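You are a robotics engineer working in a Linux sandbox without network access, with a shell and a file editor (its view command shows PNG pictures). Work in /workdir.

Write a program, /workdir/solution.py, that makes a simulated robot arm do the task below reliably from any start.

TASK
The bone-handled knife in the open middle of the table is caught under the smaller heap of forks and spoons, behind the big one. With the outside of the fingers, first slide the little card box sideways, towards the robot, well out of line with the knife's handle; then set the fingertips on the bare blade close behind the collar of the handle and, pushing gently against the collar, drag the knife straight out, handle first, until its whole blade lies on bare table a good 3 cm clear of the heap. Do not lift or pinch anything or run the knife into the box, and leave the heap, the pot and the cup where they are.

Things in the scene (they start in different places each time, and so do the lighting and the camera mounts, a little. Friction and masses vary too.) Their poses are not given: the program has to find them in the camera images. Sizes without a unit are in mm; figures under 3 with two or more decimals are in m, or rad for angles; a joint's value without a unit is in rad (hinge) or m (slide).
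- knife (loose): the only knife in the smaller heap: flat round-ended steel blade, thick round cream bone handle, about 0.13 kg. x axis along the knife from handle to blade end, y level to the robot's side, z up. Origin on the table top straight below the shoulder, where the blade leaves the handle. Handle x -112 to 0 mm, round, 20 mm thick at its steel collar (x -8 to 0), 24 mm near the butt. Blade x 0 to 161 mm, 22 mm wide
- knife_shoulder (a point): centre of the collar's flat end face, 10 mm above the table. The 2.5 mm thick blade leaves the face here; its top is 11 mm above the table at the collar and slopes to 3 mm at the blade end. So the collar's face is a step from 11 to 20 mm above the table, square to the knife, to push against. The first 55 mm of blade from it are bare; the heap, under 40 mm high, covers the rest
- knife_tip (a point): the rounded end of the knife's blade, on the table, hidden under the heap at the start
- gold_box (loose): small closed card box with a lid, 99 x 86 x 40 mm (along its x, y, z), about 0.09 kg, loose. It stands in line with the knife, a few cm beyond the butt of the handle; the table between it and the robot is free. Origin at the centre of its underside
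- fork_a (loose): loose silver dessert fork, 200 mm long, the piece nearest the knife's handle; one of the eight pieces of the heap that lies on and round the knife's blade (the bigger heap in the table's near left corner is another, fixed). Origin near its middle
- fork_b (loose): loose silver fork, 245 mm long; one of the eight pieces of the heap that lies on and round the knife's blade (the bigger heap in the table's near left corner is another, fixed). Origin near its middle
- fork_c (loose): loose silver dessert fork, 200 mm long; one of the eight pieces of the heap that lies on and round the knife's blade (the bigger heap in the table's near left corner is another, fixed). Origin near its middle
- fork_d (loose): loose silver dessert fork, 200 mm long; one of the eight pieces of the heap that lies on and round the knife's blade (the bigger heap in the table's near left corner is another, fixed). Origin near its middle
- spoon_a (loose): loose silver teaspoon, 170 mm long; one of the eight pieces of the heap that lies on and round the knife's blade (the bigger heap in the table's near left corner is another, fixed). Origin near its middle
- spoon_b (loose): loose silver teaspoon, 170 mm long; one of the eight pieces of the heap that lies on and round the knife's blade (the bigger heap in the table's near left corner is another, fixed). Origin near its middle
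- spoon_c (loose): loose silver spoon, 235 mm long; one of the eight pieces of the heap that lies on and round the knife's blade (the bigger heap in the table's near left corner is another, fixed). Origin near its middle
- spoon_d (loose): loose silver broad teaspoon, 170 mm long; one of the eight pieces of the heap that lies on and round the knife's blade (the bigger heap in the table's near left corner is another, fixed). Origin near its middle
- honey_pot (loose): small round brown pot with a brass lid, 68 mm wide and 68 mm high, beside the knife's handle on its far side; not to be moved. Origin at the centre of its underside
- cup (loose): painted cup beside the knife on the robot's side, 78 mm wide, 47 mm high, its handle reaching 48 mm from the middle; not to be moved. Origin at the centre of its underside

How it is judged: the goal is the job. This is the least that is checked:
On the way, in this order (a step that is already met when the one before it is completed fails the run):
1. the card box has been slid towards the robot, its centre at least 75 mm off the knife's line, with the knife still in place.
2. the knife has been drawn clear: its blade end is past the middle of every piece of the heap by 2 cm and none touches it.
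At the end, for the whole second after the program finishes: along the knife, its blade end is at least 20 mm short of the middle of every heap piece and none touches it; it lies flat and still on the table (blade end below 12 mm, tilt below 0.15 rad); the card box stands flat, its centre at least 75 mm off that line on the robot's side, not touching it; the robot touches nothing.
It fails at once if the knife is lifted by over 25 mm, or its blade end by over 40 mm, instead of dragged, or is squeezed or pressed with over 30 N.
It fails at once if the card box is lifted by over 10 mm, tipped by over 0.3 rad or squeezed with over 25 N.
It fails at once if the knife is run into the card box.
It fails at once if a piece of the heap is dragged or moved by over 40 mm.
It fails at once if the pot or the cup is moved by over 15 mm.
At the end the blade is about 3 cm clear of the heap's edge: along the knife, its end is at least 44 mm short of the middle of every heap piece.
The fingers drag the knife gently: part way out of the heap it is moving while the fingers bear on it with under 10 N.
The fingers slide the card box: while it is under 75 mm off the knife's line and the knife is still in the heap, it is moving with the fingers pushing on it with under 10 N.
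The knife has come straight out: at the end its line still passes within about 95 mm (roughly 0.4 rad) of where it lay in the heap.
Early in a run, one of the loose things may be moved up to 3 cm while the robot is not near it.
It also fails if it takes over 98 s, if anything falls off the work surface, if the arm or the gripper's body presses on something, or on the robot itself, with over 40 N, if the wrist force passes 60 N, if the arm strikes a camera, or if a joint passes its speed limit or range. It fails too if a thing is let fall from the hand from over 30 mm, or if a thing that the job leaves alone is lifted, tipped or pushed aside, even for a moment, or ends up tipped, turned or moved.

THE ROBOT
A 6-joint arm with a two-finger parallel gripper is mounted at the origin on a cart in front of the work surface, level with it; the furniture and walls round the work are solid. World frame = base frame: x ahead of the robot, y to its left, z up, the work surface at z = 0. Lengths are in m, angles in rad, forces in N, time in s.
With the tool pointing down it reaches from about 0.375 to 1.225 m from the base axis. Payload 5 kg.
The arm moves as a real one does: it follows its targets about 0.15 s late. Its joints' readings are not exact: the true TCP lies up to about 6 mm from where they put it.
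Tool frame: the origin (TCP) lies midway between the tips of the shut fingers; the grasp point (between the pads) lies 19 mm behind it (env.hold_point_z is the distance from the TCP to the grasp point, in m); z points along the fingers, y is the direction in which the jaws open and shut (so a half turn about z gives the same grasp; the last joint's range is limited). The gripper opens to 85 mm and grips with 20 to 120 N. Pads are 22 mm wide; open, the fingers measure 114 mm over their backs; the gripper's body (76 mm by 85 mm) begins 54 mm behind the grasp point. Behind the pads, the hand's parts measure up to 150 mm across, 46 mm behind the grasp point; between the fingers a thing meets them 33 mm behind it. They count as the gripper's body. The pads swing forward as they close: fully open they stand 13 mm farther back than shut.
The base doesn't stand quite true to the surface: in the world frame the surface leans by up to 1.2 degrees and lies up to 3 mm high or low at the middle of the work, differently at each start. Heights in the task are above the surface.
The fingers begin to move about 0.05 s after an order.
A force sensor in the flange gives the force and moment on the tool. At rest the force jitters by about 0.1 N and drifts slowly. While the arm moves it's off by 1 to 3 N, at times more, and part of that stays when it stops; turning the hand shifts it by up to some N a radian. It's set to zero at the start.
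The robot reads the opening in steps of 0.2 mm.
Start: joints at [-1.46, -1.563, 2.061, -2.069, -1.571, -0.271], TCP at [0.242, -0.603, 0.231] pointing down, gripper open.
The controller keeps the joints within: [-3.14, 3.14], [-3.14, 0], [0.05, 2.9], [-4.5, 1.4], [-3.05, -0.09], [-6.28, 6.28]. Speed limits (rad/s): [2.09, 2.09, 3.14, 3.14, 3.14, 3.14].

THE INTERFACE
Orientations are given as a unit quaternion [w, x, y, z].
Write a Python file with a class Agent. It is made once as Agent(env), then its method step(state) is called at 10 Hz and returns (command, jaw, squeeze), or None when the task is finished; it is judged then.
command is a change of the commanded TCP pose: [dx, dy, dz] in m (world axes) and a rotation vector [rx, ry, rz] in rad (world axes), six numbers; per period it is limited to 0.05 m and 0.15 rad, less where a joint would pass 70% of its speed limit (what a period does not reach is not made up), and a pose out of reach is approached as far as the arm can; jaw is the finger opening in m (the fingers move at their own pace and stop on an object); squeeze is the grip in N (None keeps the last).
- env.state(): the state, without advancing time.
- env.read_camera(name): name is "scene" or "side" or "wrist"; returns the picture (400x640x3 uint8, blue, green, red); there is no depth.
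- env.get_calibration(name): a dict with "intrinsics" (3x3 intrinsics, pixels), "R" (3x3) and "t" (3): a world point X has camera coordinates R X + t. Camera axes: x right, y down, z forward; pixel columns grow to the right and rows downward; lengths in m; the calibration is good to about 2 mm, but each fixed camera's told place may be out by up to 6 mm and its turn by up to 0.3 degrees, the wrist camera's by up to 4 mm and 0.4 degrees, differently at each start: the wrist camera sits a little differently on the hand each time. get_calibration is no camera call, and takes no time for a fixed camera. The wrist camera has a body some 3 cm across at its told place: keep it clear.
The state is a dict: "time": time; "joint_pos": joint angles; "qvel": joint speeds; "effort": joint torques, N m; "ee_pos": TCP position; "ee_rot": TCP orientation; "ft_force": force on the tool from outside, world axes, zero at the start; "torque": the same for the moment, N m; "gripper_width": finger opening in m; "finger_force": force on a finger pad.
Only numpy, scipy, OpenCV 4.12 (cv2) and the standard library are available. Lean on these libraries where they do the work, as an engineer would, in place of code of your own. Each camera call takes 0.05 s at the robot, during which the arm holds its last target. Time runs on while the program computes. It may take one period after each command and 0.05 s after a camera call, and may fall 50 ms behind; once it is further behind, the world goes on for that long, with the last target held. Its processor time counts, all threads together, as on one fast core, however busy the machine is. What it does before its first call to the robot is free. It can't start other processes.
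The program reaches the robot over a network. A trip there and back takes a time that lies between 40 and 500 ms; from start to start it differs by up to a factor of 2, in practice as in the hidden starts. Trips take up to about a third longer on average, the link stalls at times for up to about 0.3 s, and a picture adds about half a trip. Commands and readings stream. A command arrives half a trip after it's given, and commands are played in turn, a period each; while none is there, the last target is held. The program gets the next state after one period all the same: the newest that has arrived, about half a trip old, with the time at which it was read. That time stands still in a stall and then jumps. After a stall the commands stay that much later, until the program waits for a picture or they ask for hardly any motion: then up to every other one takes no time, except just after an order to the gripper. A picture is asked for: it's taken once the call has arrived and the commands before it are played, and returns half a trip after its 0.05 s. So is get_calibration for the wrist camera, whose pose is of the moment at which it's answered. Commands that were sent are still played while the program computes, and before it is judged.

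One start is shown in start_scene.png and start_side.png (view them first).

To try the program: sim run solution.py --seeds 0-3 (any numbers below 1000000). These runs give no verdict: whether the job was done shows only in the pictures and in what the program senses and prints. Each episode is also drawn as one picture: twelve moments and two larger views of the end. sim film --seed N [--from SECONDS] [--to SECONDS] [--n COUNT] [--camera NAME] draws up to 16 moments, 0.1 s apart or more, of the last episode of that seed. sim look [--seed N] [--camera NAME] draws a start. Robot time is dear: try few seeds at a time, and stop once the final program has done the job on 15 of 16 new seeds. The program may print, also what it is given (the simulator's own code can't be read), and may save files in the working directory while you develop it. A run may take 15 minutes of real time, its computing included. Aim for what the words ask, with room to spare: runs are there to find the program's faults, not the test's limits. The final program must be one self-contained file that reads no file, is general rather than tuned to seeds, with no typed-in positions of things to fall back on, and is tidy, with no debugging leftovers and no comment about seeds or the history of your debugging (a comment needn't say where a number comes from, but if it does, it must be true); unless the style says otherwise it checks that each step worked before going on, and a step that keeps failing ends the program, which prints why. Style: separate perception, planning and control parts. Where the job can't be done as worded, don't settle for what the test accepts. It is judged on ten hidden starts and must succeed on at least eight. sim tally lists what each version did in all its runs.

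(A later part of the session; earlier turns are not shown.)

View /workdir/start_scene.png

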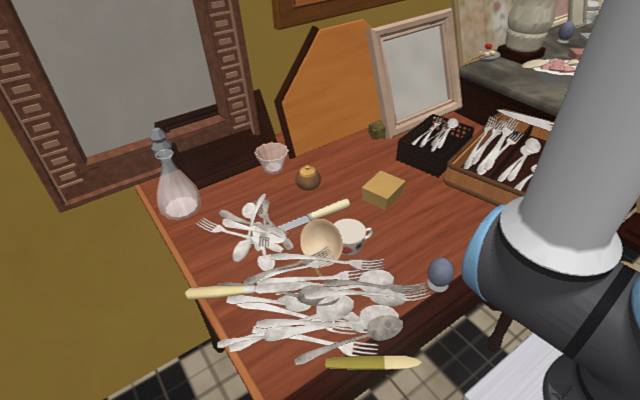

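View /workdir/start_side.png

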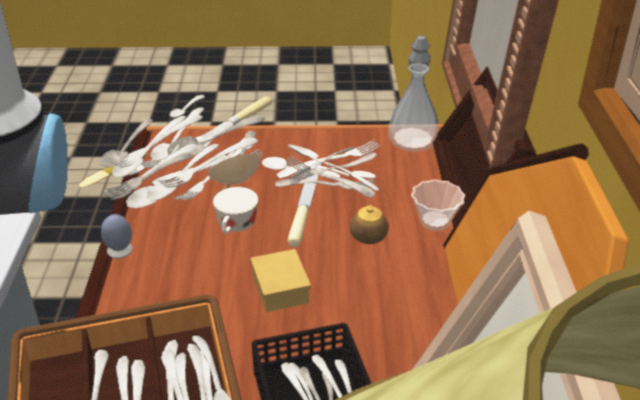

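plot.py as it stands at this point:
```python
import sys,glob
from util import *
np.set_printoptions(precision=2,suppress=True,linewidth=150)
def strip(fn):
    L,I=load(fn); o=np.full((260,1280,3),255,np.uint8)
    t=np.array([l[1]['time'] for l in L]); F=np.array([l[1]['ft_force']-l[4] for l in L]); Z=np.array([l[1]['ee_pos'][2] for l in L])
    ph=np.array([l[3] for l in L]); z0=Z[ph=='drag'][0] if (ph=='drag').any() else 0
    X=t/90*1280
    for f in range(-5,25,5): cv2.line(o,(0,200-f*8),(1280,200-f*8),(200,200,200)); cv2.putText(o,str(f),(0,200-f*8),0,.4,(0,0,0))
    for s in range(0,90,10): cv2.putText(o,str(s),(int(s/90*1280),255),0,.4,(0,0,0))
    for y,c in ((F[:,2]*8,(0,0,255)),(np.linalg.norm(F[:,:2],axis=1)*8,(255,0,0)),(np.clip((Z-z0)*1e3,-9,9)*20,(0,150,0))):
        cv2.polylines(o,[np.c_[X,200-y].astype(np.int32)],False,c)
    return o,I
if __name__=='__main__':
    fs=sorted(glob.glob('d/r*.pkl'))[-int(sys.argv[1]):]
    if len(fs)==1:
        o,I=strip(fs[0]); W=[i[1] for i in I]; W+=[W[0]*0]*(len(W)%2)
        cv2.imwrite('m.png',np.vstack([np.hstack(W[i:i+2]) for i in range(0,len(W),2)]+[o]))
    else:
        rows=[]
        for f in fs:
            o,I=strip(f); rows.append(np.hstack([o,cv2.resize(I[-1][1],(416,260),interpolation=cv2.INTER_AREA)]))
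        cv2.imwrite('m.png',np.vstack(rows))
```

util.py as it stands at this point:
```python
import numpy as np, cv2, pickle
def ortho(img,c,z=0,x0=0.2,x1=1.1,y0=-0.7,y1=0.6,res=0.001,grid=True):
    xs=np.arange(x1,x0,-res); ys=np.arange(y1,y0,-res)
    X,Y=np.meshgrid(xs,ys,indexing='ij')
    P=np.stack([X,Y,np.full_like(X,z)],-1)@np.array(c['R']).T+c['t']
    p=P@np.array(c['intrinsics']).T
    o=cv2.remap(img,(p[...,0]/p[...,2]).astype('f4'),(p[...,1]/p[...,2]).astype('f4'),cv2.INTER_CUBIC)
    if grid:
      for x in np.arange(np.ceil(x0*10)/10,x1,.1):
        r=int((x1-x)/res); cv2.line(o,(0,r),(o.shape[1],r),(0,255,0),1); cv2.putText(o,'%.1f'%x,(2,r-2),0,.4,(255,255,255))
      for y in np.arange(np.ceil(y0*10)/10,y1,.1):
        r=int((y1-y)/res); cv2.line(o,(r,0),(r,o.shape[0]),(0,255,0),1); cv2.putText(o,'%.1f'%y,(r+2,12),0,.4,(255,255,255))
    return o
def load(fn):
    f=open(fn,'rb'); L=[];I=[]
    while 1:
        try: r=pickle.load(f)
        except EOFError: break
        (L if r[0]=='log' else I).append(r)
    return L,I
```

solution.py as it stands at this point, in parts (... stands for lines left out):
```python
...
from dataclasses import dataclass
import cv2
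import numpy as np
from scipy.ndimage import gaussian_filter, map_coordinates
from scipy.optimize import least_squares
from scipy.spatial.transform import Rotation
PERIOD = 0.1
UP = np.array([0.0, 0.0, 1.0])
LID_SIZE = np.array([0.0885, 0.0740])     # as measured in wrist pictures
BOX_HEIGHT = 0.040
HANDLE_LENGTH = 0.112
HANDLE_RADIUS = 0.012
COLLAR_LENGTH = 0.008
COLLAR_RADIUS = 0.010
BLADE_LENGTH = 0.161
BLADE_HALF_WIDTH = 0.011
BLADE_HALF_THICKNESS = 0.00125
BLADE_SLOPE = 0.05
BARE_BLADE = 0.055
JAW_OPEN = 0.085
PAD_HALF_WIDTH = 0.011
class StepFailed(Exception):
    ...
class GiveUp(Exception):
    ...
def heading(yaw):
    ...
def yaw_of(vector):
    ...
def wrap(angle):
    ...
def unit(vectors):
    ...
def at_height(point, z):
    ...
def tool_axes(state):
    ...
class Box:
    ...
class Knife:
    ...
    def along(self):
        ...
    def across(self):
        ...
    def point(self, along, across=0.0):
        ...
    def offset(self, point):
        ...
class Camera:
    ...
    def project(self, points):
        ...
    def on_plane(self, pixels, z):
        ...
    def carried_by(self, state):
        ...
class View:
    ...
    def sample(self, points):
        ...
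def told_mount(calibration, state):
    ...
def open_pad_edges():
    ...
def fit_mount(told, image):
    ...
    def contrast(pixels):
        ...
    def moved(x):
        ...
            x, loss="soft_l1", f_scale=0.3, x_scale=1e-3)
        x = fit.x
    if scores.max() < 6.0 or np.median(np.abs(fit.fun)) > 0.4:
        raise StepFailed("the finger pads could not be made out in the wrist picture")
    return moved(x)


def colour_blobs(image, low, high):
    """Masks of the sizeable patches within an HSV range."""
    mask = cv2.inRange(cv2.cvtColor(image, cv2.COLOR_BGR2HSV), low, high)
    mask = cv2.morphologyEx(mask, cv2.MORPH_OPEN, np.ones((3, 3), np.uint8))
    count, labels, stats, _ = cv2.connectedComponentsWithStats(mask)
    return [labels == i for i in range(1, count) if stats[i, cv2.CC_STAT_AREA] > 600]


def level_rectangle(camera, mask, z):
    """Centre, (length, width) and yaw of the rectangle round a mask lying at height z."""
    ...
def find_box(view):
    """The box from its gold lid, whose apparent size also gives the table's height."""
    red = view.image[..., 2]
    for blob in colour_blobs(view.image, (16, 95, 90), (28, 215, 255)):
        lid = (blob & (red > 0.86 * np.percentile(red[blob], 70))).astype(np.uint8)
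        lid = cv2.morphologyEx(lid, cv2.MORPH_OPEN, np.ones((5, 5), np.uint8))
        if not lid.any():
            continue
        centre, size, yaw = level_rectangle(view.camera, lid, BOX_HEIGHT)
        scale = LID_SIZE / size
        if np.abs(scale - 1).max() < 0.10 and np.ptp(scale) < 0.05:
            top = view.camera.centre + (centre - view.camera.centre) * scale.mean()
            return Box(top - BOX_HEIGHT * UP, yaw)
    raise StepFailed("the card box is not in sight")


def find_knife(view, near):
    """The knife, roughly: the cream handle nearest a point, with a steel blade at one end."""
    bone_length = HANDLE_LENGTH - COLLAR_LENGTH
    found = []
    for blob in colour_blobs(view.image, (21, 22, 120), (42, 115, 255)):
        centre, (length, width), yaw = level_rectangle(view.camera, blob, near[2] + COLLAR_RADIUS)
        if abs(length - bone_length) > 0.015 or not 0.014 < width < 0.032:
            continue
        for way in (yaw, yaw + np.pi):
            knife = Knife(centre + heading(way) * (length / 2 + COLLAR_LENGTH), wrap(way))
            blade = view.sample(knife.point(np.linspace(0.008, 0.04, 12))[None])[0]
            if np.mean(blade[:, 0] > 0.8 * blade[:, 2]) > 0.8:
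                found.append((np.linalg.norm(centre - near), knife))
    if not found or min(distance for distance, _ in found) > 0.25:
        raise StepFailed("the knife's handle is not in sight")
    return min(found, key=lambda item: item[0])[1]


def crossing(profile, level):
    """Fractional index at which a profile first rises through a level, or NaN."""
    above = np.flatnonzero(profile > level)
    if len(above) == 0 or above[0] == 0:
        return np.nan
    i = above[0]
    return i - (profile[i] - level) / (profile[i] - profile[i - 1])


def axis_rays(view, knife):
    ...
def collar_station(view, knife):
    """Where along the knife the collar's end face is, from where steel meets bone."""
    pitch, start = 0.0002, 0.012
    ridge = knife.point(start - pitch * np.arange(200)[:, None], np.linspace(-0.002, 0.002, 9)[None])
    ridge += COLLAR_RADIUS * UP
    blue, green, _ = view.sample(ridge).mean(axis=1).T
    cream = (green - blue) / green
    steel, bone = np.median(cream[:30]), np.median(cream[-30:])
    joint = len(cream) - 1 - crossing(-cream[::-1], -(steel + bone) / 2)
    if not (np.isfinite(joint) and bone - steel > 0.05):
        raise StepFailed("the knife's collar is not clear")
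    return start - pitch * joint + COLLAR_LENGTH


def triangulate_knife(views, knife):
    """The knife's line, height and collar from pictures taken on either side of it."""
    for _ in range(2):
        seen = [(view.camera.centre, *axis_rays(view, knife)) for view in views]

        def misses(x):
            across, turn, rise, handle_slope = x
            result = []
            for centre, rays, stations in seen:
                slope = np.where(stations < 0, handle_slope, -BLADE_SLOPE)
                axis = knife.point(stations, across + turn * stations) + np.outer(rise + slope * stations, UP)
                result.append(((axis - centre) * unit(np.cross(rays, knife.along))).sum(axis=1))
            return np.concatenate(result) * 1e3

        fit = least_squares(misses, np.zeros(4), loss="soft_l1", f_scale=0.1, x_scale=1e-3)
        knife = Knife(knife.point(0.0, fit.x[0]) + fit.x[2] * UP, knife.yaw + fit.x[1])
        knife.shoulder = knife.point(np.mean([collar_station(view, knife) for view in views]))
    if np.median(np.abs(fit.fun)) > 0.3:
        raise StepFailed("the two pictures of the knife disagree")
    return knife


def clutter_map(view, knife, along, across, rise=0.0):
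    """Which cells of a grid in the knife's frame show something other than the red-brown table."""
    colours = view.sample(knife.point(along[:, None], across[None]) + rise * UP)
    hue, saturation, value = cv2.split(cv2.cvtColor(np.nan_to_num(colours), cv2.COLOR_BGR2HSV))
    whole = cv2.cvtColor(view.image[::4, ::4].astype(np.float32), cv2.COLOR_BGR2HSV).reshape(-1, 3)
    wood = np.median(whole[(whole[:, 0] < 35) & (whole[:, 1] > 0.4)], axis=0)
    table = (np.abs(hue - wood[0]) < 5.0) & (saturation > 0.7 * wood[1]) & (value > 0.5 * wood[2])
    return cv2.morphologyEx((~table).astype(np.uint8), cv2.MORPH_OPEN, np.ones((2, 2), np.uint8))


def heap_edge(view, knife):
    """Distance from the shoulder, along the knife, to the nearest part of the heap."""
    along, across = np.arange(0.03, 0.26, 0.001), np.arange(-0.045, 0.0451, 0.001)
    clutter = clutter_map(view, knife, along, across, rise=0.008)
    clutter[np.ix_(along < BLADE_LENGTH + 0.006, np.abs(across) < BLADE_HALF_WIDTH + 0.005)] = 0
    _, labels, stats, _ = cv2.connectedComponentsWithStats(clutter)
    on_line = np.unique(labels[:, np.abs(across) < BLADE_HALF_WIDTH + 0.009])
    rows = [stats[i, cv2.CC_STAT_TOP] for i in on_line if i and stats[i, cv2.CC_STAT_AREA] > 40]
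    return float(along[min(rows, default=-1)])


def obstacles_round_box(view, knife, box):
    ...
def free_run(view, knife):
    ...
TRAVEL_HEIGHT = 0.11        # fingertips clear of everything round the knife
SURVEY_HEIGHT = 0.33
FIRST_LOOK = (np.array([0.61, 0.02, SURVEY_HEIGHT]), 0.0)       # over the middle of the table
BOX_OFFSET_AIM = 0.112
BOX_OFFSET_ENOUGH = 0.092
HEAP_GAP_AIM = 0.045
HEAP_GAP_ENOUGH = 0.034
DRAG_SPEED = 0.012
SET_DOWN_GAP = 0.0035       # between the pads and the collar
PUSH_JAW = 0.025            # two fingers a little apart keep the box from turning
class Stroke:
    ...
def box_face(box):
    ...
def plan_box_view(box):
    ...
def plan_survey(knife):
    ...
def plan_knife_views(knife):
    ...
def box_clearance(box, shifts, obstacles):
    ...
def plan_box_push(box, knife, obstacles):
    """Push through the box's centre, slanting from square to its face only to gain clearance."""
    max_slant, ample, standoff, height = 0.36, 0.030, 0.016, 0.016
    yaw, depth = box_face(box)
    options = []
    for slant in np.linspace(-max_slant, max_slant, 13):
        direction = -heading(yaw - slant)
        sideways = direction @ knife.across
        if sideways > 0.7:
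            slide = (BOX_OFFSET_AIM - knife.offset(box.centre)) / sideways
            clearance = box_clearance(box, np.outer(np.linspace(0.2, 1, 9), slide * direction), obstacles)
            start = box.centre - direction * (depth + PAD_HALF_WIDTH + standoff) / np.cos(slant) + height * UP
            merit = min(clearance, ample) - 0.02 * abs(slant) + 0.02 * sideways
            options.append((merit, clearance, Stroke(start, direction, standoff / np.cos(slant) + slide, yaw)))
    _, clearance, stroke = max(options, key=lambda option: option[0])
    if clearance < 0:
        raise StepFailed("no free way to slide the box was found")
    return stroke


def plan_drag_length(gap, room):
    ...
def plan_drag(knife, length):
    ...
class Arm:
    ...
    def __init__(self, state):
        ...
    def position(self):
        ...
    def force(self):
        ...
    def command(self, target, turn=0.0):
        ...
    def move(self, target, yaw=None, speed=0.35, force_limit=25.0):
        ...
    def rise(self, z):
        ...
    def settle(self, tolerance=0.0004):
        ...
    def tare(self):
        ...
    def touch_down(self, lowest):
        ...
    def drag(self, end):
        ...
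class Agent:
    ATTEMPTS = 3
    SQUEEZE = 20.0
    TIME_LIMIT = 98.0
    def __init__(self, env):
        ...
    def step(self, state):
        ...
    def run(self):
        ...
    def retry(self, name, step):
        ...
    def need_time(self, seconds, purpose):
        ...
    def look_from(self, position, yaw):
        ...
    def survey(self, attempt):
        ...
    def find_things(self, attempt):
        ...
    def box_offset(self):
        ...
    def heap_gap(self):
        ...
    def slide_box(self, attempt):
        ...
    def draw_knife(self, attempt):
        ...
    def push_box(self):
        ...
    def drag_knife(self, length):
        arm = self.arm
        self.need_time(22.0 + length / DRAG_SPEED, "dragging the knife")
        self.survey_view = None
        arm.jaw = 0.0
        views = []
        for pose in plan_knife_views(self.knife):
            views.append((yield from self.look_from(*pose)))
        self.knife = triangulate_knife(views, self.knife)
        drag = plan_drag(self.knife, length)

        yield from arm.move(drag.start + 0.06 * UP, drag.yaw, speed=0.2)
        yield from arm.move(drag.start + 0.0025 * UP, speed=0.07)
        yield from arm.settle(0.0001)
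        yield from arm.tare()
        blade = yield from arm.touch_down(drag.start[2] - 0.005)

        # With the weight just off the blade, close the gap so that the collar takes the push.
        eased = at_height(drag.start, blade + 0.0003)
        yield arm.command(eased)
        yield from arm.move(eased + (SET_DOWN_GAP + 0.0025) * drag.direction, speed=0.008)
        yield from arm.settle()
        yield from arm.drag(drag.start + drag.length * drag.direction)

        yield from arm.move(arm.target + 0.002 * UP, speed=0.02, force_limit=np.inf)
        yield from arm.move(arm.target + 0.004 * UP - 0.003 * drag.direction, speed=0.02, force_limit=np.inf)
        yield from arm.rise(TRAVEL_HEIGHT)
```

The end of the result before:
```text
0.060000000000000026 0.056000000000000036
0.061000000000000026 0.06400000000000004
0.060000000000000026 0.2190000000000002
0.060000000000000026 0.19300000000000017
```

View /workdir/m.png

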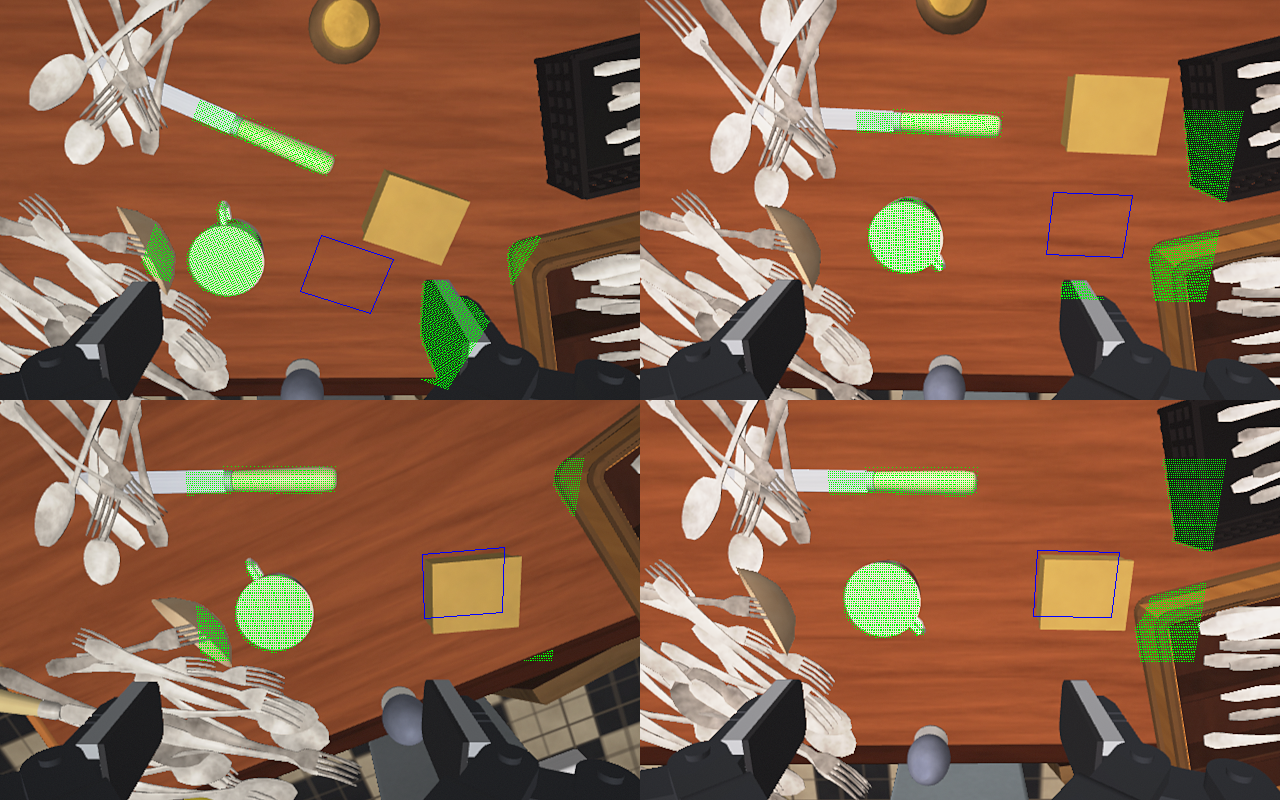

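```bash
cd /workdir; python3 - <<'E'
s=open('solution.py').read()
s=s.replace("key=lambda option: option[0])\n    if clearance","key=lambda option: option[0], default=(0.0, -1.0, None))\n    if clearance")
open('solution.py','w').write(s)
E
sh mkdev.sh; sim run dev.py --seeds 7-8; sim run dev.py --seeds 13; python3 plot.py 3
```

View /workdir/m.png

```text
seed 7: ran (73.89 s, 0.09 s of it while the program computed)
  peaks (forces smoothed over 0.04 s; joint_speed as a share of its limit): {'wrist_N': 3.52, 'joint_speed': 0.37}
  printed:
    d/r1799224429652885143.pkl
    Attempt 1 at finding the knife and the box: the knife's handle is not in sight.
    mount [-0.56  1.48  1.79] [-0.9  0.1 -3.3] box [ 579.4 -127.8   -0.9] -0.4
    t 10.1 box [ 579.2 -127.7   -2. ] -0.39 knife [635.5  81.3   8. ] 1.277 was [634.3  80.8   9.1] 1.28 edge 0.035 room 0.060
    push from [ 639. -153.   14.] dir -0.39 face -0.39 len 0.137 clear 0.056
    t 23.9 box [468.2 -80.8  -1.8] -0.39 knife [635.4  81.    8.2] 1.273 was [635.5  81.3   8. ] 1.277 edge 0.030 room 0.219
    Slid: the box is 112 mm off the knife's line.
    touch_down t 32.9-38.9 touch-expected -0.08 mm
    drag t 40.9-57.0 
    t 62.5 box [468.1 -80.9  -2. ] -0.39 knife [587.5 -90.1   8. ] 1.27 was [633.5  81.6  10.3] 1.303 edge 0.049 room 0.083
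    Attempt 1 at drawing the knife: the blade's end is -112 mm from the heap.
    Attempt 2 at drawing the knife: the knife's collar is not clear.
    t 72.2 box [468.  -80.9  -1.7] -0.39 knife [587.2 -90.1   8.3] 1.27 was [587.5 -90.1   8. ] 1.27 edge 0.058 room 0.081
    Stopped: there is no time left for dragging the knife.
seed 8: ran (59.49 s)
  peaks (forces smoothed over 0.04 s; joint_speed as a share of its limit): {'wrist_N': 3.11, 'joint_speed': 0.37}
  printed:
    d/r1799224429533934857.pkl
    mount [0.62 1.66 1.93] [1.8 1.2 3.8] box [ 617.9 -107.8    3. ] -0.11
    t 7.9 box [ 617.5 -108.1    2.2] -0.11 knife [650.6  91.1  12.2] 1.367 was [650.2  91.   13. ] 1.364 edge 0.059 room 0.047
    push from [ 682. -116.   17.] dir -0.11 face -0.11 len 0.138 clear 0.045
    t 21.8 box [497.3 -93.5   3.6] -0.12 knife [650.4  91.1  13.6] 1.371 was [650.6  91.1  12.2] 1.367 edge 0.058 room 0.219
    Slid: the box is 113 mm off the knife's line.
    touch_down t 31.0-36.4 touch-expected 0.04 mm
    drag t 38.3-52.4 
    t 57.7 box [497.7 -93.5   4.5] -0.11 knife [621.1 -57.5  14.5] 1.374 was [650.2  92.3   8.8] 1.387 edge 0.209 room 0.067
    Drawn: the blade's end is 45 mm from the heap and the box is 114 mm off its line.
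    Done.
seed 7 drawn, picture: /workdir/pics/film_9_7.png
seed 8 drawn, picture: /workdir/pics/film_9_8.png
2 run
seed 13: ran (59.55 s, 0.07 s of it while the program computed)
  peaks (forces smoothed over 0.04 s; joint_speed as a share of its limit): {'wrist_N': 3.52, 'joint_speed': 0.37}
  printed:
    d/r1799224546635025765.pkl
    mount [ 0.54 -1.76  3.29] [8.6 0.5 1.9] box [594.2 -55.4   3. ] 0.13
    t 8.1 box [593.5 -55.    1.4] 0.13 knife [645.8 145.5  11.4] 1.283 was [645.5 144.9  13. ] 1.282 edge 0.059 room 0.048
    push from [658. -48.  17.] dir 0.13 face 0.13 len 0.148 clear 0.051
    t 21.9 box [463.5 -71.5   4.2] 0.14 knife [644.8 144.9  14.2] 1.285 was [645.8 145.5  11.4] 1.283 edge 0.058 room 0.219
    Slid: the box is 113 mm off the knife's line.
    touch_down t 31.1-36.5 touch-expected 0.03 mm
    drag t 38.4-52.5 
    t 57.9 box [463.5 -71.6   4.1] 0.14 knife [600.    1.5  14.1] 1.286 was [647.4 146.    9.4] 1.276 edge 0.209 room 0.151
    Drawn: the blade's end is 44 mm from the heap and the box is 111 mm off its line.
    Done.
seed 13 drawn, picture: /workdir/pics/film_10_13.png
1 run
```

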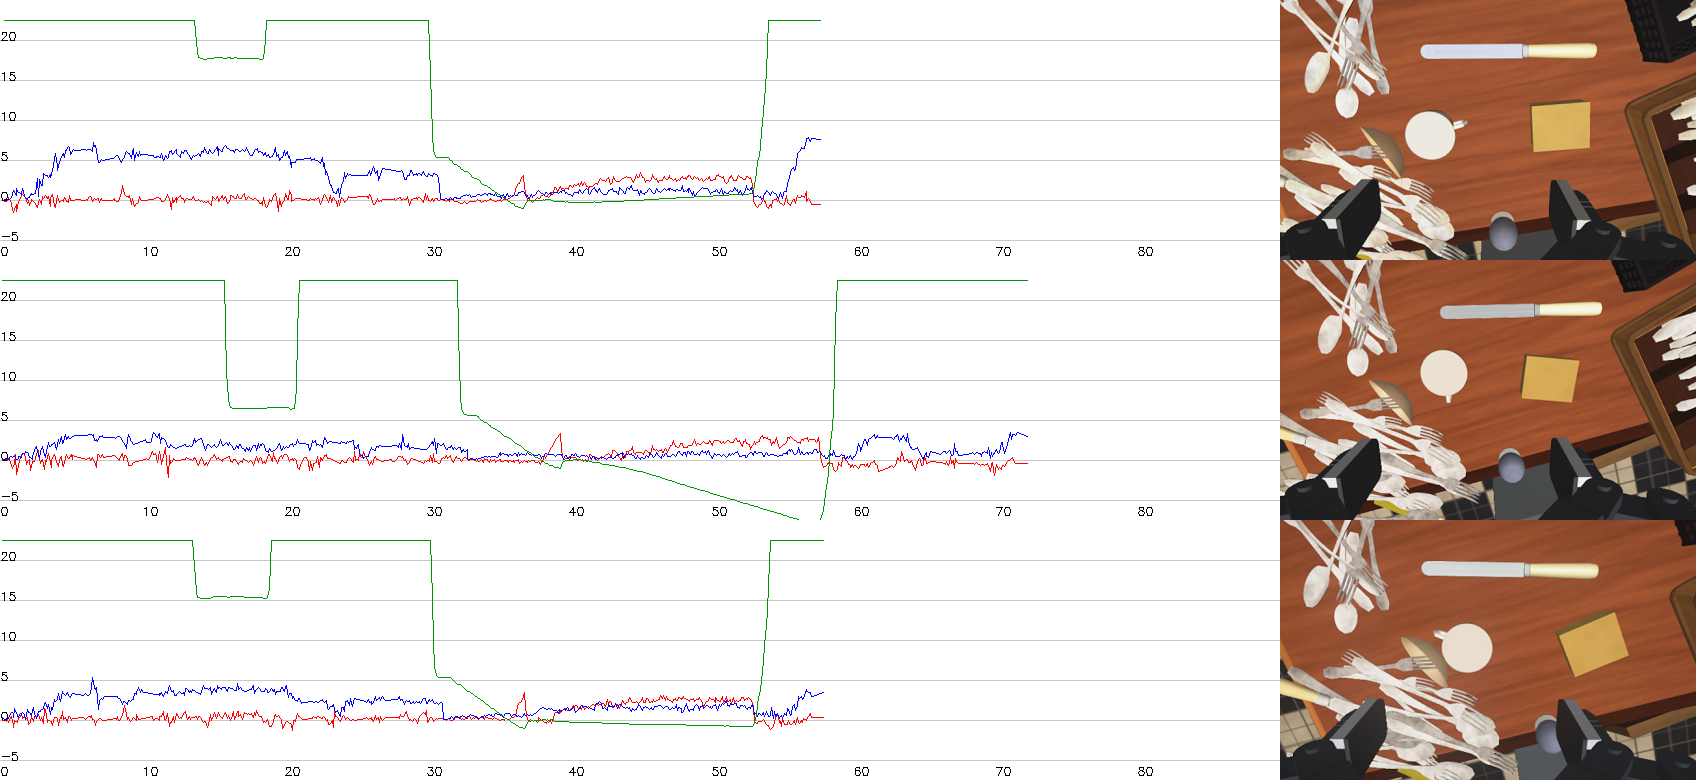

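```bash
cd /workdir; python3 -c "
from util import *
from solution import *
L,I=load('d/r1799224429652885143.pkl')
print(len(I))
W=[I[k][1] for k in (0,2,5,6,7,8)]
cv2.imwrite('m.png',np.vstack([np.hstack(W[i:i+2]) for i in (0,2,4)]))
for k in (0,7):
  n,im,c,st,_=I[k]; v=View(im,Camera(c['intrinsics'],c['R'],-c['R'].T@c['t']))
  kn=Knife(np.array([.6335,.0816,.0103]),1.303) if k==0 else Knife(np.array([.5868,-.089,.008]),1.303)
  s=v.sample(kn.point(np.array([-.06,.02])[:,None],np.arange(-.014,.0141,.002)[None])).astype('u1')
  print(np.concatenate([s[0],cv2.cvtColor(s,cv2.COLOR_BGR2HSV)[0],s[1]],1))
"
```

View /workdir/m.png

```text
11
[[ 46  81 158   9 181 158  48  86 166]
 [ 46  83 162  10 183 162  49  87 169]
 [ 58  89 148  10 155 148  83 106 163]
 [139 186 202  22  80 202 193 191 187]
 [176 228 238  25  66 238 197 197 196]
 [198 240 245  27  49 245 198 198 196]
 [218 245 247  28  30 247 195 195 194]
 [228 246 247  28  20 247 192 192 192]
 [235 246 247  28  12 247 197 197 197]
 [237 246 247  27  10 247 201 201 201]
 [226 245 246  29  21 246 194 194 193]
 [214 244 246  28  33 246 195 195 194]
 [187 235 243  26  59 243 195 194 192]
 [141 189 213  20  86 213 160 165 179]
 [ 37  72 155   9 194 155  36  75 157]]
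[[ 44  78 151  10 181 151  44  78 151]
 [ 43  75 148   9 181 148  44  78 153]
 [ 38  70 142   9 187 142  78 100 154]
 [132 175 195  20  82 195 190 189 184]
 [174 226 238  24  69 238 192 192 191]
 [200 241 245  27  47 245 192 192 191]
 [218 244 246  28  29 246 190 191 190]
 [230 245 246  28  17 246 187 187 187]
 [238 245 246  26   8 246 191 191 191]
 [232 244 246  26  15 246 194 194 194]
 [218 242 246  26  29 246 187 187 186]
 [194 238 244  26  52 244 191 191 189]
 [169 221 235  24  72 235 188 187 187]
 [129 171 189  21  81 189 155 154 159]
 [ 43  72 137   9 175 137  43  82 163]]
```

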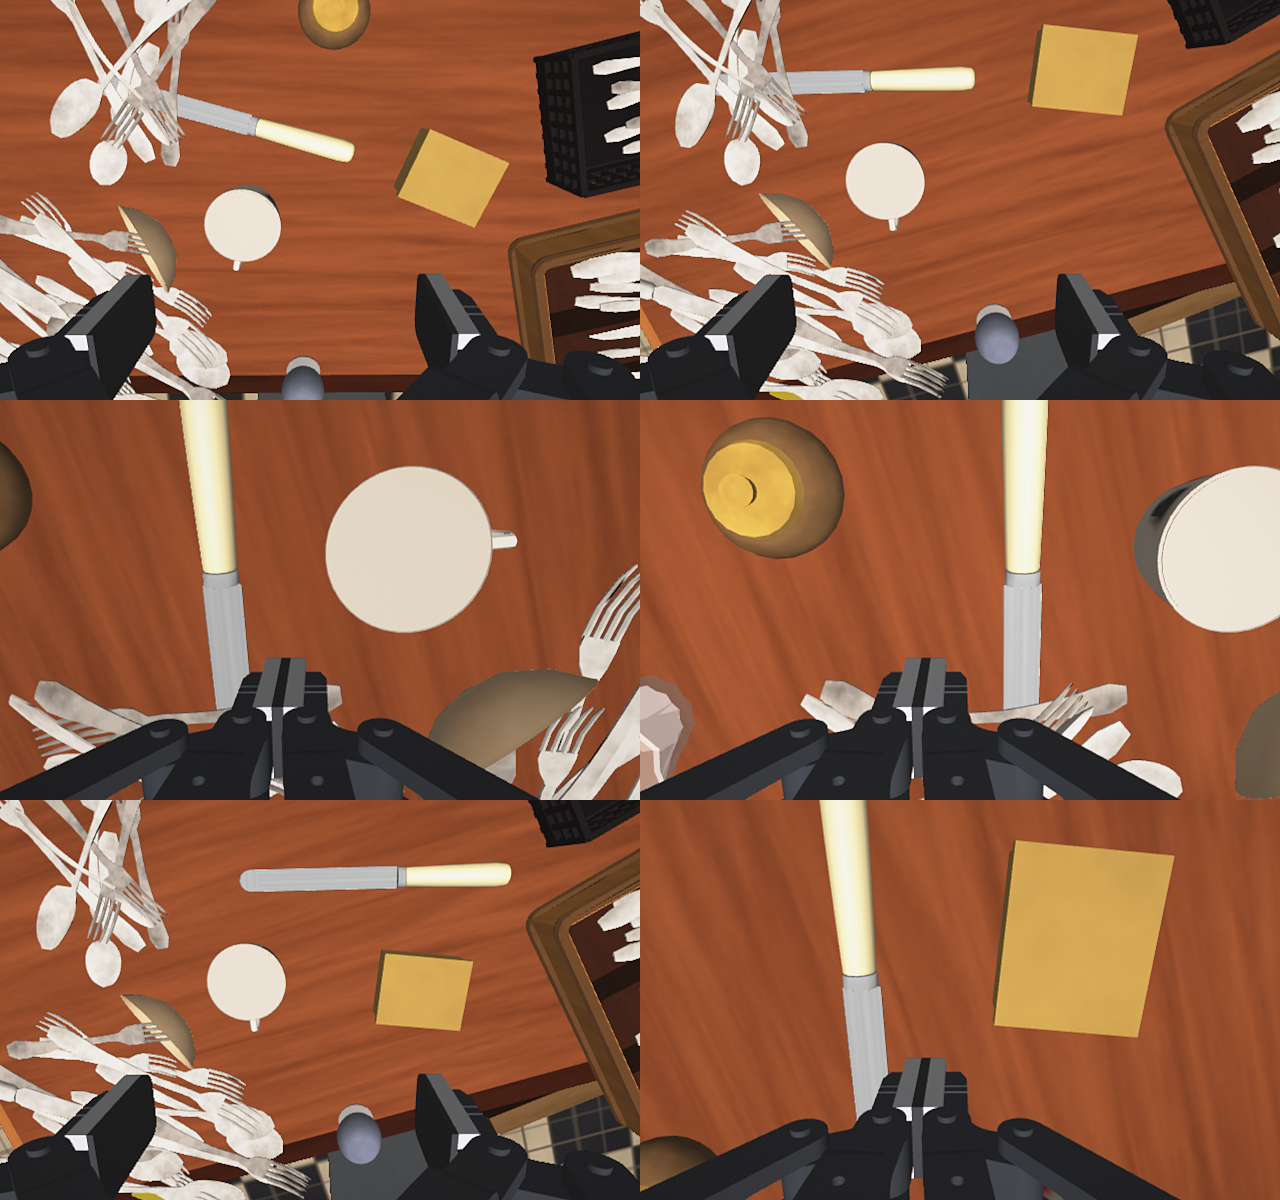

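```bash
cd /workdir; python3 - <<'E'
s=open('solution.py').read()
def rep(a,b):
    global s
    assert s.count(a)==1,a
    s=s.replace(a,b)
rep('''def colour_blobs(image, low, high):
    """Masks of the sizeable patches within an HSV range."""
    mask = cv2.inRange(cv2.cvtColor(image, cv2.COLOR_BGR2HSV), low, high)
    mask = cv2.morphologyEx(mask, cv2.MORPH_OPEN, np.ones((3, 3), np.uint8))
''','''def colour_blobs(image, low, high, bridge=1):
    """Masks of the sizeable patches within an HSV range, joined over gaps of `bridge` pixels."""
    mask = cv2.inRange(cv2.cvtColor(image, cv2.COLOR_BGR2HSV), low, high)
    mask = cv2.morphologyEx(mask, cv2.MORPH_CLOSE, cv2.getStructuringElement(cv2.MORPH_ELLIPSE, (bridge, bridge)))
    mask = cv2.morphologyEx(mask, cv2.MORPH_OPEN, np.ones((3, 3), np.uint8))
''')
rep('''    """The knife, roughly: the cream handle nearest a point, with a steel blade at one end."""''','''    """The knife whose cream handle, with a steel blade at one end, is nearest a point on the table."""''')
rep('''    for blob in colour_blobs(view.image, (21, 22, 120), (42, 115, 255)):''','''    # A highlight may wash the colour out along the handle's ridge, hence the bridging.
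    for blob in colour_blobs(view.image, (21, 24, 120), (42, 115, 255), bridge=17):''')
rep("    return min(found, key=lambda item: item[0])[1]","    return refine_knife([view], min(found, key=lambda item: item[0])[1])")
rep('''    ridge = knife.point(start - pitch * np.arange(200)[:, None], np.linspace(-0.002, 0.002, 9)[None])
    ridge += COLLAR_RADIUS * UP
    blue, green, _ = view.sample(ridge).mean(axis=1).T''','''    arc = np.linspace(-0.9, 0.9, 21)
    surface = knife.point(start - pitch * np.arange(200)[:, None], COLLAR_RADIUS * np.sin(arc)[None])
    surface += COLLAR_RADIUS * np.outer(np.cos(arc), UP)
    blue, green, _ = view.sample(surface).mean(axis=1).T''')
rep("bone - steel > 0.05","bone - steel > 0.03")
rep('''def triangulate_knife(views, knife):
    """The knife's line, height and collar from pictures taken on either side of it."""
''','''def refine_knife(views, knife):
    """The knife's line and collar from its outline; pictures from both sides also give its height."""
    height_prior = 1e3 if len(views) == 1 else 0.0
''')
rep("            return np.concatenate(result) * 1e3","            return np.r_[np.concatenate(result) * 1e3, height_prior * x[2:]]")
rep("the two pictures of the knife disagree","the outline does not fit a knife")
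rep("triangulate_knife(views, self.knife)","refine_knife(views, self.knife)")
rep("np.abs(across) < BLADE_HALF_WIDTH + 0.005","np.abs(across) < BLADE_HALF_WIDTH + 0.006")
rep("np.abs(across) < BLADE_HALF_WIDTH + 0.009","np.abs(across) < BLADE_HALF_WIDTH + 0.010")
# keep find_knife after the helpers it uses
a=s.index('def find_knife'); b=s.index('def crossing'); f=s[a:b]; s=s[:a]+s[b:]
s=s.replace('def clutter_map',f+'def clutter_map')
open('solution.py','w').write(s)
E
cat > t4.py <<'E'
from util import *
from solution import *
import glob,sys
np.set_printoptions(precision=1,suppress=True,linewidth=150)
def alt(im,g,gain): return np.clip(im*np.array(gain),0,255).astype('u1')
for f in sorted(glob.glob('d/r*'))[1:]:
  L,I=load(f); print(f)
  for gain in ([1,1,1],[.7,.7,.7],[1.2,1.2,1.2],[.9,1,1.06],[1.08,1,.94]):
    pair=[]; out=[]
    for n,im,c,st,told in I:
      v=View(alt(im,1,gain),Camera(c['intrinsics'],c['R'],-c['R'].T@c['t']))
      try:
        if st['ee_pos'][2]>.3:
          if not out: out.append('m%s'%((fit_mount(Camera(*told),v.image).centre-told[2])*1e3))
          b=find_box(v); k=find_knife(v,b.centre); out.append('%s %.3f e%.0f r%.0f'%(k.shoulder*1e3,k.yaw,heap_edge(v,k)*1e3,free_run(v,k)*1e3))
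        elif st['gripper_width']<.01:
          pair.append(v)
          if len(pair)==2: q=refine_knife(pair,k); pair=[]; out.append('T%s %.3f'%(q.shoulder*1e3,q.yaw))
        else: find_box(v)
      except StepFailed as e: out.append('FAIL '+str(e)); pair=[]
    print(' ',' | '.join(out if gain==[1,1,1] else [o for o in out if o[0] in 'mTF']+[out[-1]]))
E
python3 t4.py
```

```text
d/r1799224158774412085.pkl
  m[ 1.7 -1.   2.4] | [633.4  98.7  13.7] 1.165 e61 r54 | [635.5  99.   10.1] 1.165 e62 r219 | T[636.2  98.2  11.6] 1.164 | [575.  -38.2  11.3] 1.156 e212 r73
  m[ 1.7 -1.   2.4] | T[636.2  98.2  11.6] 1.164 | [575.  -38.2  11.1] 1.156 e212 r73
  m[ 1.7 -1.   2.4] | T[636.2  98.2  11.6] 1.164 | [575.  -38.2  11.3] 1.156 e212 r72
  m[ 1.7 -1.   2.4] | FAIL the knife's handle is not in sight | T[636.2  98.2  11.6] 1.164 | FAIL the knife's handle is not in sight | FAIL the knife's handle is not in sight
  m[ 1.7 -1.   2.4] | T[636.2  98.2  11.7] 1.164 | [575.  -38.2  11.1] 1.156 e211 r73
d/r1799224251610946707.pkl
  m[ 3.  -0.7 -0.1] | [635.8  77.2  12.7] 1.526 e60 r64 | [636.8  78.3  12.4] 1.532 e60 r193 | T[637.8  81.6   6.5] 1.533 | [630.7 -69.7  11.7] 1.523 e208 r46
  m[ 2.9 -0.7 -0.1] | T[637.8  81.6   6.5] 1.533 | [630.7 -69.7  11.6] 1.523 e208 r46
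  m[ 2.9 -0.6 -0.1] | FAIL the card box is not in sight | T[637.8  81.6   6.6] 1.532 | [630.7 -69.5  12.9] 1.523 e209 r45
  m[ 3.  -0.7 -0.1] | T[637.8  81.6   6.5] 1.533 | [630.7 -69.8  11.4] 1.523 e210 r46
  m[ 2.9 -0.7 -0.1] | T[637.8  81.6   6.6] 1.532 | [630.7 -69.7  12. ] 1.523 e208 r46
d/r1799224429533934857.pkl
  m[0.6 1.7 1.9] | [650.   91.   15.1] 1.380 e60 r46 | [649.1  90.1  12.2] 1.388 e60 r46 | [649.1  90.   13.6] 1.388 e61 r217 | T[650.2  92.1   8.8] 1.387 | [621.4 -55.5  14.5] 1.379 e208 r69
  m[0.6 1.7 1.9] | T[650.2  92.1   8.8] 1.387 | [621.4 -55.5  14.5] 1.379 e208 r69
  m[0.6 1.7 1.9] | T[650.2  92.1   8.7] 1.387 | [621.4 -55.4  15.2] 1.380 e208 r69
  m[0.6 1.7 1.9] | FAIL the knife's outline is not clear | [621.4 -55.5  14.5] 1.379 e209 r69
  m[0.6 1.7 1.9] | T[650.2  92.1   8.8] 1.387 | [621.4 -55.5  14.5] 1.379 e207 r69
d/r1799224429652885143.pkl
  m[-0.5  1.5  1.8] | [632.2  82.2  10.8] 1.303 e62 r57 | [632.1  80.1   9.2] 1.301 e61 r58 | [632.5  80.8   8. ] 1.303 e62 r58 | [632.5  80.7   8.2] 1.303 e61 r219 | T[633.5  81.4  10.3] 1.303 | [585.6 -87.5   8. ] 1.295 e236 r89 | T[587.  -87.9   7.4] 1.295 | [585.4 -87.5   8.3] 1.294 e235 r87
  m[-0.5  1.5  1.8] | T[633.5  81.4  10.3] 1.303 | T[587.  -87.8   7.4] 1.295 | [585.4 -87.5   8.3] 1.294 e235 r87
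  m[-0.5  1.5  1.7] | T[633.5  81.5  10.3] 1.303 | FAIL the knife's collar is not clear | [585.5 -87.3   8.3] 1.295 e235 r87
  m[-0.5  1.5  1.8] | FAIL the knife's handle is not in sight | FAIL the knife's handle is not in sight | FAIL the knife's handle is not in sight | FAIL the knife's handle is not in sight | FAIL the knife's outline is not clear | FAIL the knife's handle is not in sight | T[587.  -87.8   7.4] 1.295 | FAIL the knife's handle is not in sight | FAIL the knife's handle is not in sight
  m[-0.5  1.5  1.8] | T[633.5  81.4  10.4] 1.303 | T[587.  -87.9   7.4] 1.295 | [585.4 -87.5   8.2] 1.295 e235 r87
d/r1799224546635025765.pkl
  m[ 0.5 -1.8  3.3] | [649.7 140.8  15.3] 1.268 e59 r47 | [645.6 144.1  11.4] 1.277 e61 r47 | [645.4 143.6  14.2] 1.277 e60 r219 | T[647.4 145.9   9.4] 1.276 | [601.9   2.3  14.1] 1.271 e207 r152
  m[ 0.5 -1.8  3.3] | T[647.4 145.8   9.4] 1.276 | [601.9   2.3  14.1] 1.271 e207 r152
  m[ 0.5 -1.7  3.2] | T[647.4 146.    9.4] 1.276 | [602.    2.5  14.1] 1.271 e207 r152
  m[ 0.5 -1.8  3.3] | FAIL the knife's handle is not in sight | FAIL the knife's handle is not in sight | FAIL the knife's handle is not in sight | FAIL the knife's outline is not clear | FAIL the knife's handle is not in sight | FAIL the knife's handle is not in sight
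  m[ 0.5 -1.8  3.3] | T[647.4 145.9   9.4] 1.276 | [601.9   2.3  14.1] 1.271 e207 r152
```

```bash
cd /workdir; python3 -c "
from util import *
import glob
np.set_printoptions(precision=3,suppress=True)
def tint(im):
  h=cv2.cvtColor(im,cv2.COLOR_BGR2HSV); p=im[(h[...,1]<70)&(h[...,2]>130)&(h[...,2]<225)].astype(float); return np.median(p/p[:,1:2],0)[[0,2]]
def wood(im):
  h=cv2.cvtColor(im.astype('f4'),cv2.COLOR_BGR2HSV); return np.median(im[(h[...,0]<30)&(h[...,1]>.5)],0)
for f in sorted(glob.glob('d/r*')):
  L,I=load(f); print(tint(I[0][1]),tint(I[-1][1]),wood(I[0][1]),wood(I[1][1]),wood(I[4][1]))
for f in sorted(glob.glob('pics/look*')):
  im=cv2.imread(f)[120:300,90:450]; print(f,tint(im),wood(im))
"
```

```text
[0.937 1.055] [1.014 1.005] [ 46.  79. 152.] [ 51.  87. 167.] [ 48.  83. 159.]
[0.948 1.038] [0.946 1.04 ] [ 45.  76. 143.] [ 45.  75. 142.] [ 47.  79. 149.]
[0.943 1.07 ] [0.943 1.071] [ 46.  81. 159.] [ 56.  97. 190.] [ 48.  83. 163.]
[0.903 1.054] [0.907 1.052] [ 50.  82. 155.] [ 50.  82. 155.] [ 47.  78. 146.]
[0.939 1.062] [0.938 1.067] [ 46.  80. 155.] [ 45.  79. 152.] [ 45.  79. 152.]
[0.941 1.056] [0.942 1.06 ] [ 49.  84. 159.] [ 48.  81. 153.] [ 47.  79. 150.]
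pics/look_10.png [0.923 1.082] [ 60.  93. 171.]
pics/look_11.png [0.916 1.089] [ 65.  98. 174.]
pics/look_12.png [0.926 1.089] [ 60.  91. 166.]
pics/look_13.png [0.93  1.069] [ 56.  87. 160.]
pics/look_14.png [0.929 1.093] [ 61.  93. 168.]
pics/look_15.png [0.882 1.115] [ 67. 101. 177.]
pics/look_16.png [0.916 1.088] [ 65.  98. 174.]
pics/look_17.png [0.894 1.094] [ 70. 104. 183.]
pics/look_18.png [0.911 1.101] [ 70. 104. 183.]
pics/look_19.png [0.932 1.089] [ 58.  90. 168.]
pics/look_20.png [0.921 1.078] [ 61.  96. 177.]
pics/look_21.png [0.913 1.086] [ 56.  88. 165.]
pics/look_22.png [0.92  1.086] [ 59.  93. 171.]
pics/look_23.png [0.916 1.089] [ 59.  92. 170.]
pics/look_8.png [0.922 1.076] [ 63.  97. 176.]
pics/look_9.png [0.897 1.091] [ 62.  98. 186.]
```

```bash
cd /workdir; python3 - <<'E'
s=open('solution.py').read()
def rep(a,b):
    global s
    assert s.count(a)==1,a
    s=s.replace(a,b)
rep("    red = view.image[..., 2]\n    for blob in colour_blobs(view.image, (16, 95, 90), (28, 215, 255)):\n        lid = (blob & (red > 0.86 * np.percentile(red[blob], 70)))","    green = view.image[..., 1]\n    for blob in colour_blobs(view.image, (16, 85, 90), (32, 215, 255)):\n        lid = (blob & (green > 0.85 * np.percentile(green[blob], 60)))")
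rep("(21, 24, 120)","(21, 28, 120)")
open('solution.py','w').write(s)
E
sed -i 's/\[.9,1,1.06\]/[.94,1,1.03]/' t4.py; python3 t4.py | grep -c FAIL;  python3 t4.py | grep FAIL; sh mkdev.sh; sim run dev.py --seeds 100-103; python3 plot.py 4
```

View /workdir/m.png

```text
1
  m[-0.5  1.5  1.7] | T[633.5  81.5  10.3] 1.303 | FAIL the knife's collar is not clear | [585.4 -87.6   6.8] 1.294 e236 r88
seed 100: ran (57.03 s, 0.1 s of it while the program computed)
  peaks (forces smoothed over 0.04 s; joint_speed as a share of its limit): {'wrist_N': 4.12, 'joint_speed': 0.38}
  printed:
    d/r1799224766016080018.pkl
    mount [2.39 0.81 1.69] [4.5 1.9 2.8] box [568.8 -82.9   2.4] 0.29
    t 7.5 box [568.2 -83.3   1.2] 0.29 knife [610.3 121.2  11.2] 1.414 was [610.8 121.1  12.4] 1.407 edge 0.060 room 0.046
    push from [631. -66.  17.] dir 0.29 face 0.29 len 0.131 clear 0.047
    t 20.6 box [ 457.7 -115.6    3.4] 0.29 knife [610.2 120.8  13.4] 1.416 was [610.3 121.2  11.2] 1.414 edge 0.060 room 0.219
    Slid: the box is 114 mm off the knife's line.
    touch_down t 29.1-34.1 touch-expected -0.05 mm
    drag t 36.0-50.1 
    t 55.5 box [ 457.7 -115.6    3.3] 0.29 knife [586.3 -25.5  13.3] 1.408 was [611.7 122.4   8.9] 1.414 edge 0.209 room 0.157
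    Drawn: the blade's end is 42 mm from the heap and the box is 112 mm off its line.
    Done.
seed 101: ran (61.78 s, 0.08 s of it while the program computed)
  peaks (forces smoothed over 0.04 s; joint_speed as a share of its limit): {'wrist_N': 3.52, 'joint_speed': 0.37}
  printed:
    d/r1799224765703541985.pkl
    mount [1.28 0.15 2.3 ] [ 1.7  0.3 -3.8] box [ 602.1 -101.7   -0.6] -0.06
    t 8.3 box [ 601.9 -101.8   -1.2] -0.06 knife [649.7 104.5   8.8] 1.42 was [649.8 104.2   9.4] 1.415 edge 0.060 room 0.054
    push from [ 667. -106.   15.] dir -0.06 face -0.06 len 0.114 clear 0.054
    t 22.1 box [504.1 -95.7  -3.9] -0.06 knife [649.7 104.9   6.1] 1.421 was [649.7 104.5   8.8] 1.42 edge 0.061 room 0.219
    Slid: the box is 114 mm off the knife's line.
    touch_down t 31.9-38.1 touch-expected 0.13 mm
    drag t 40.1-54.2 
    t 60.0 box [504.  -95.8  -4. ] -0.06 knife [626.2 -43.8   6. ] 1.409 was [650.8 105.9   7.3] 1.42 edge 0.210 room 0.081
    Drawn: the blade's end is 45 mm from the heap and the box is 112 mm off its line.
    Done.
seed 102: ran (57.21 s, 0.1 s of it while the program computed)
  peaks (forces smoothed over 0.04 s; joint_speed as a share of its limit): {'wrist_N': 4.28, 'joint_speed': 0.37}
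  printed:
    d/r1799224765846510897.pkl
    mount [-1.4   1.04 -2.27] [ 5.8  0.8 -1.3] box [563.5 -77.1  -2.6] -0.07
    t 7.5 box [563.1 -76.6  -2.9] -0.06 knife [609.9 122.8   7.1] 1.292 was [609.9 122.5   7.4] 1.285 edge 0.062 room 0.049
    push from [628. -82.  12.] dir -0.07 face -0.07 len 0.142 clear 0.047
    t 21.0 box [436.8 -67.6  -2.3] -0.06 knife [609.8 122.7   7.7] 1.293 was [609.9 122.8   7.1] 1.292 edge 0.061 room 0.219
    Slid: the box is 114 mm off the knife's line.
    touch_down t 29.4-34.4 touch-expected -0.08 mm
    drag t 36.3-50.4 
    t 55.6 box [436.8 -67.5  -2.4] -0.06 knife [568.  -20.7   7.6] 1.285 was [611.9 124.3   7.8] 1.291 edge 0.212 room 0.090
    Drawn: the blade's end is 43 mm from the heap and the box is 113 mm off its line.
    Done.
seed 103: ran (60.72 s, 0.12 s of it while the program computed)
  peaks (forces smoothed over 0.04 s; joint_speed as a share of its limit): {'wrist_N': 3.0, 'joint_speed': 0.38}
  printed:
    d/r1799224765572290761.pkl
    mount [ 1.25 -1.49  0.88] [1.9 0.4 1.4] box [ 604.3 -125.    -2.4] 0.32
    t 8.3 box [ 604.2 -125.5   -2.4] 0.32 knife [618.1  93.8   7.6] 1.537 was [618.1  94.3   7.6] 1.533 edge 0.059 room 0.057
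    push from [ 674. -129.   13.] dir -0.03 face 0.33 len 0.124 clear 0.027
    t 22.0 box [ 496.9 -121.8   -4. ] 0.32 knife [618.1  94.2   6. ] 1.538 was [618.1  93.8   7.6] 1.537 edge 0.059 room 0.213
    Slid: the box is 114 mm off the knife's line.
    touch_down t 31.4-37.3 touch-expected 0.02 mm
    drag t 39.3-53.5 
    t 59.0 box [ 497.  -121.6   -3.6] 0.32 knife [612.3 -55.4   6.4] 1.53 was [619.4  95.4   6.7] 1.538 edge 0.209 room 0.065
    Drawn: the blade's end is 44 mm from the heap and the box is 113 mm off its line.
    Done.
seed 100 drawn, picture: /workdir/pics/film_14_100.png
seed 101 drawn, picture: /workdir/pics/film_14_101.png
seed 102 drawn, picture: /workdir/pics/film_14_102.png
seed 103 drawn, picture: /workdir/pics/film_14_103.png
4 run
```

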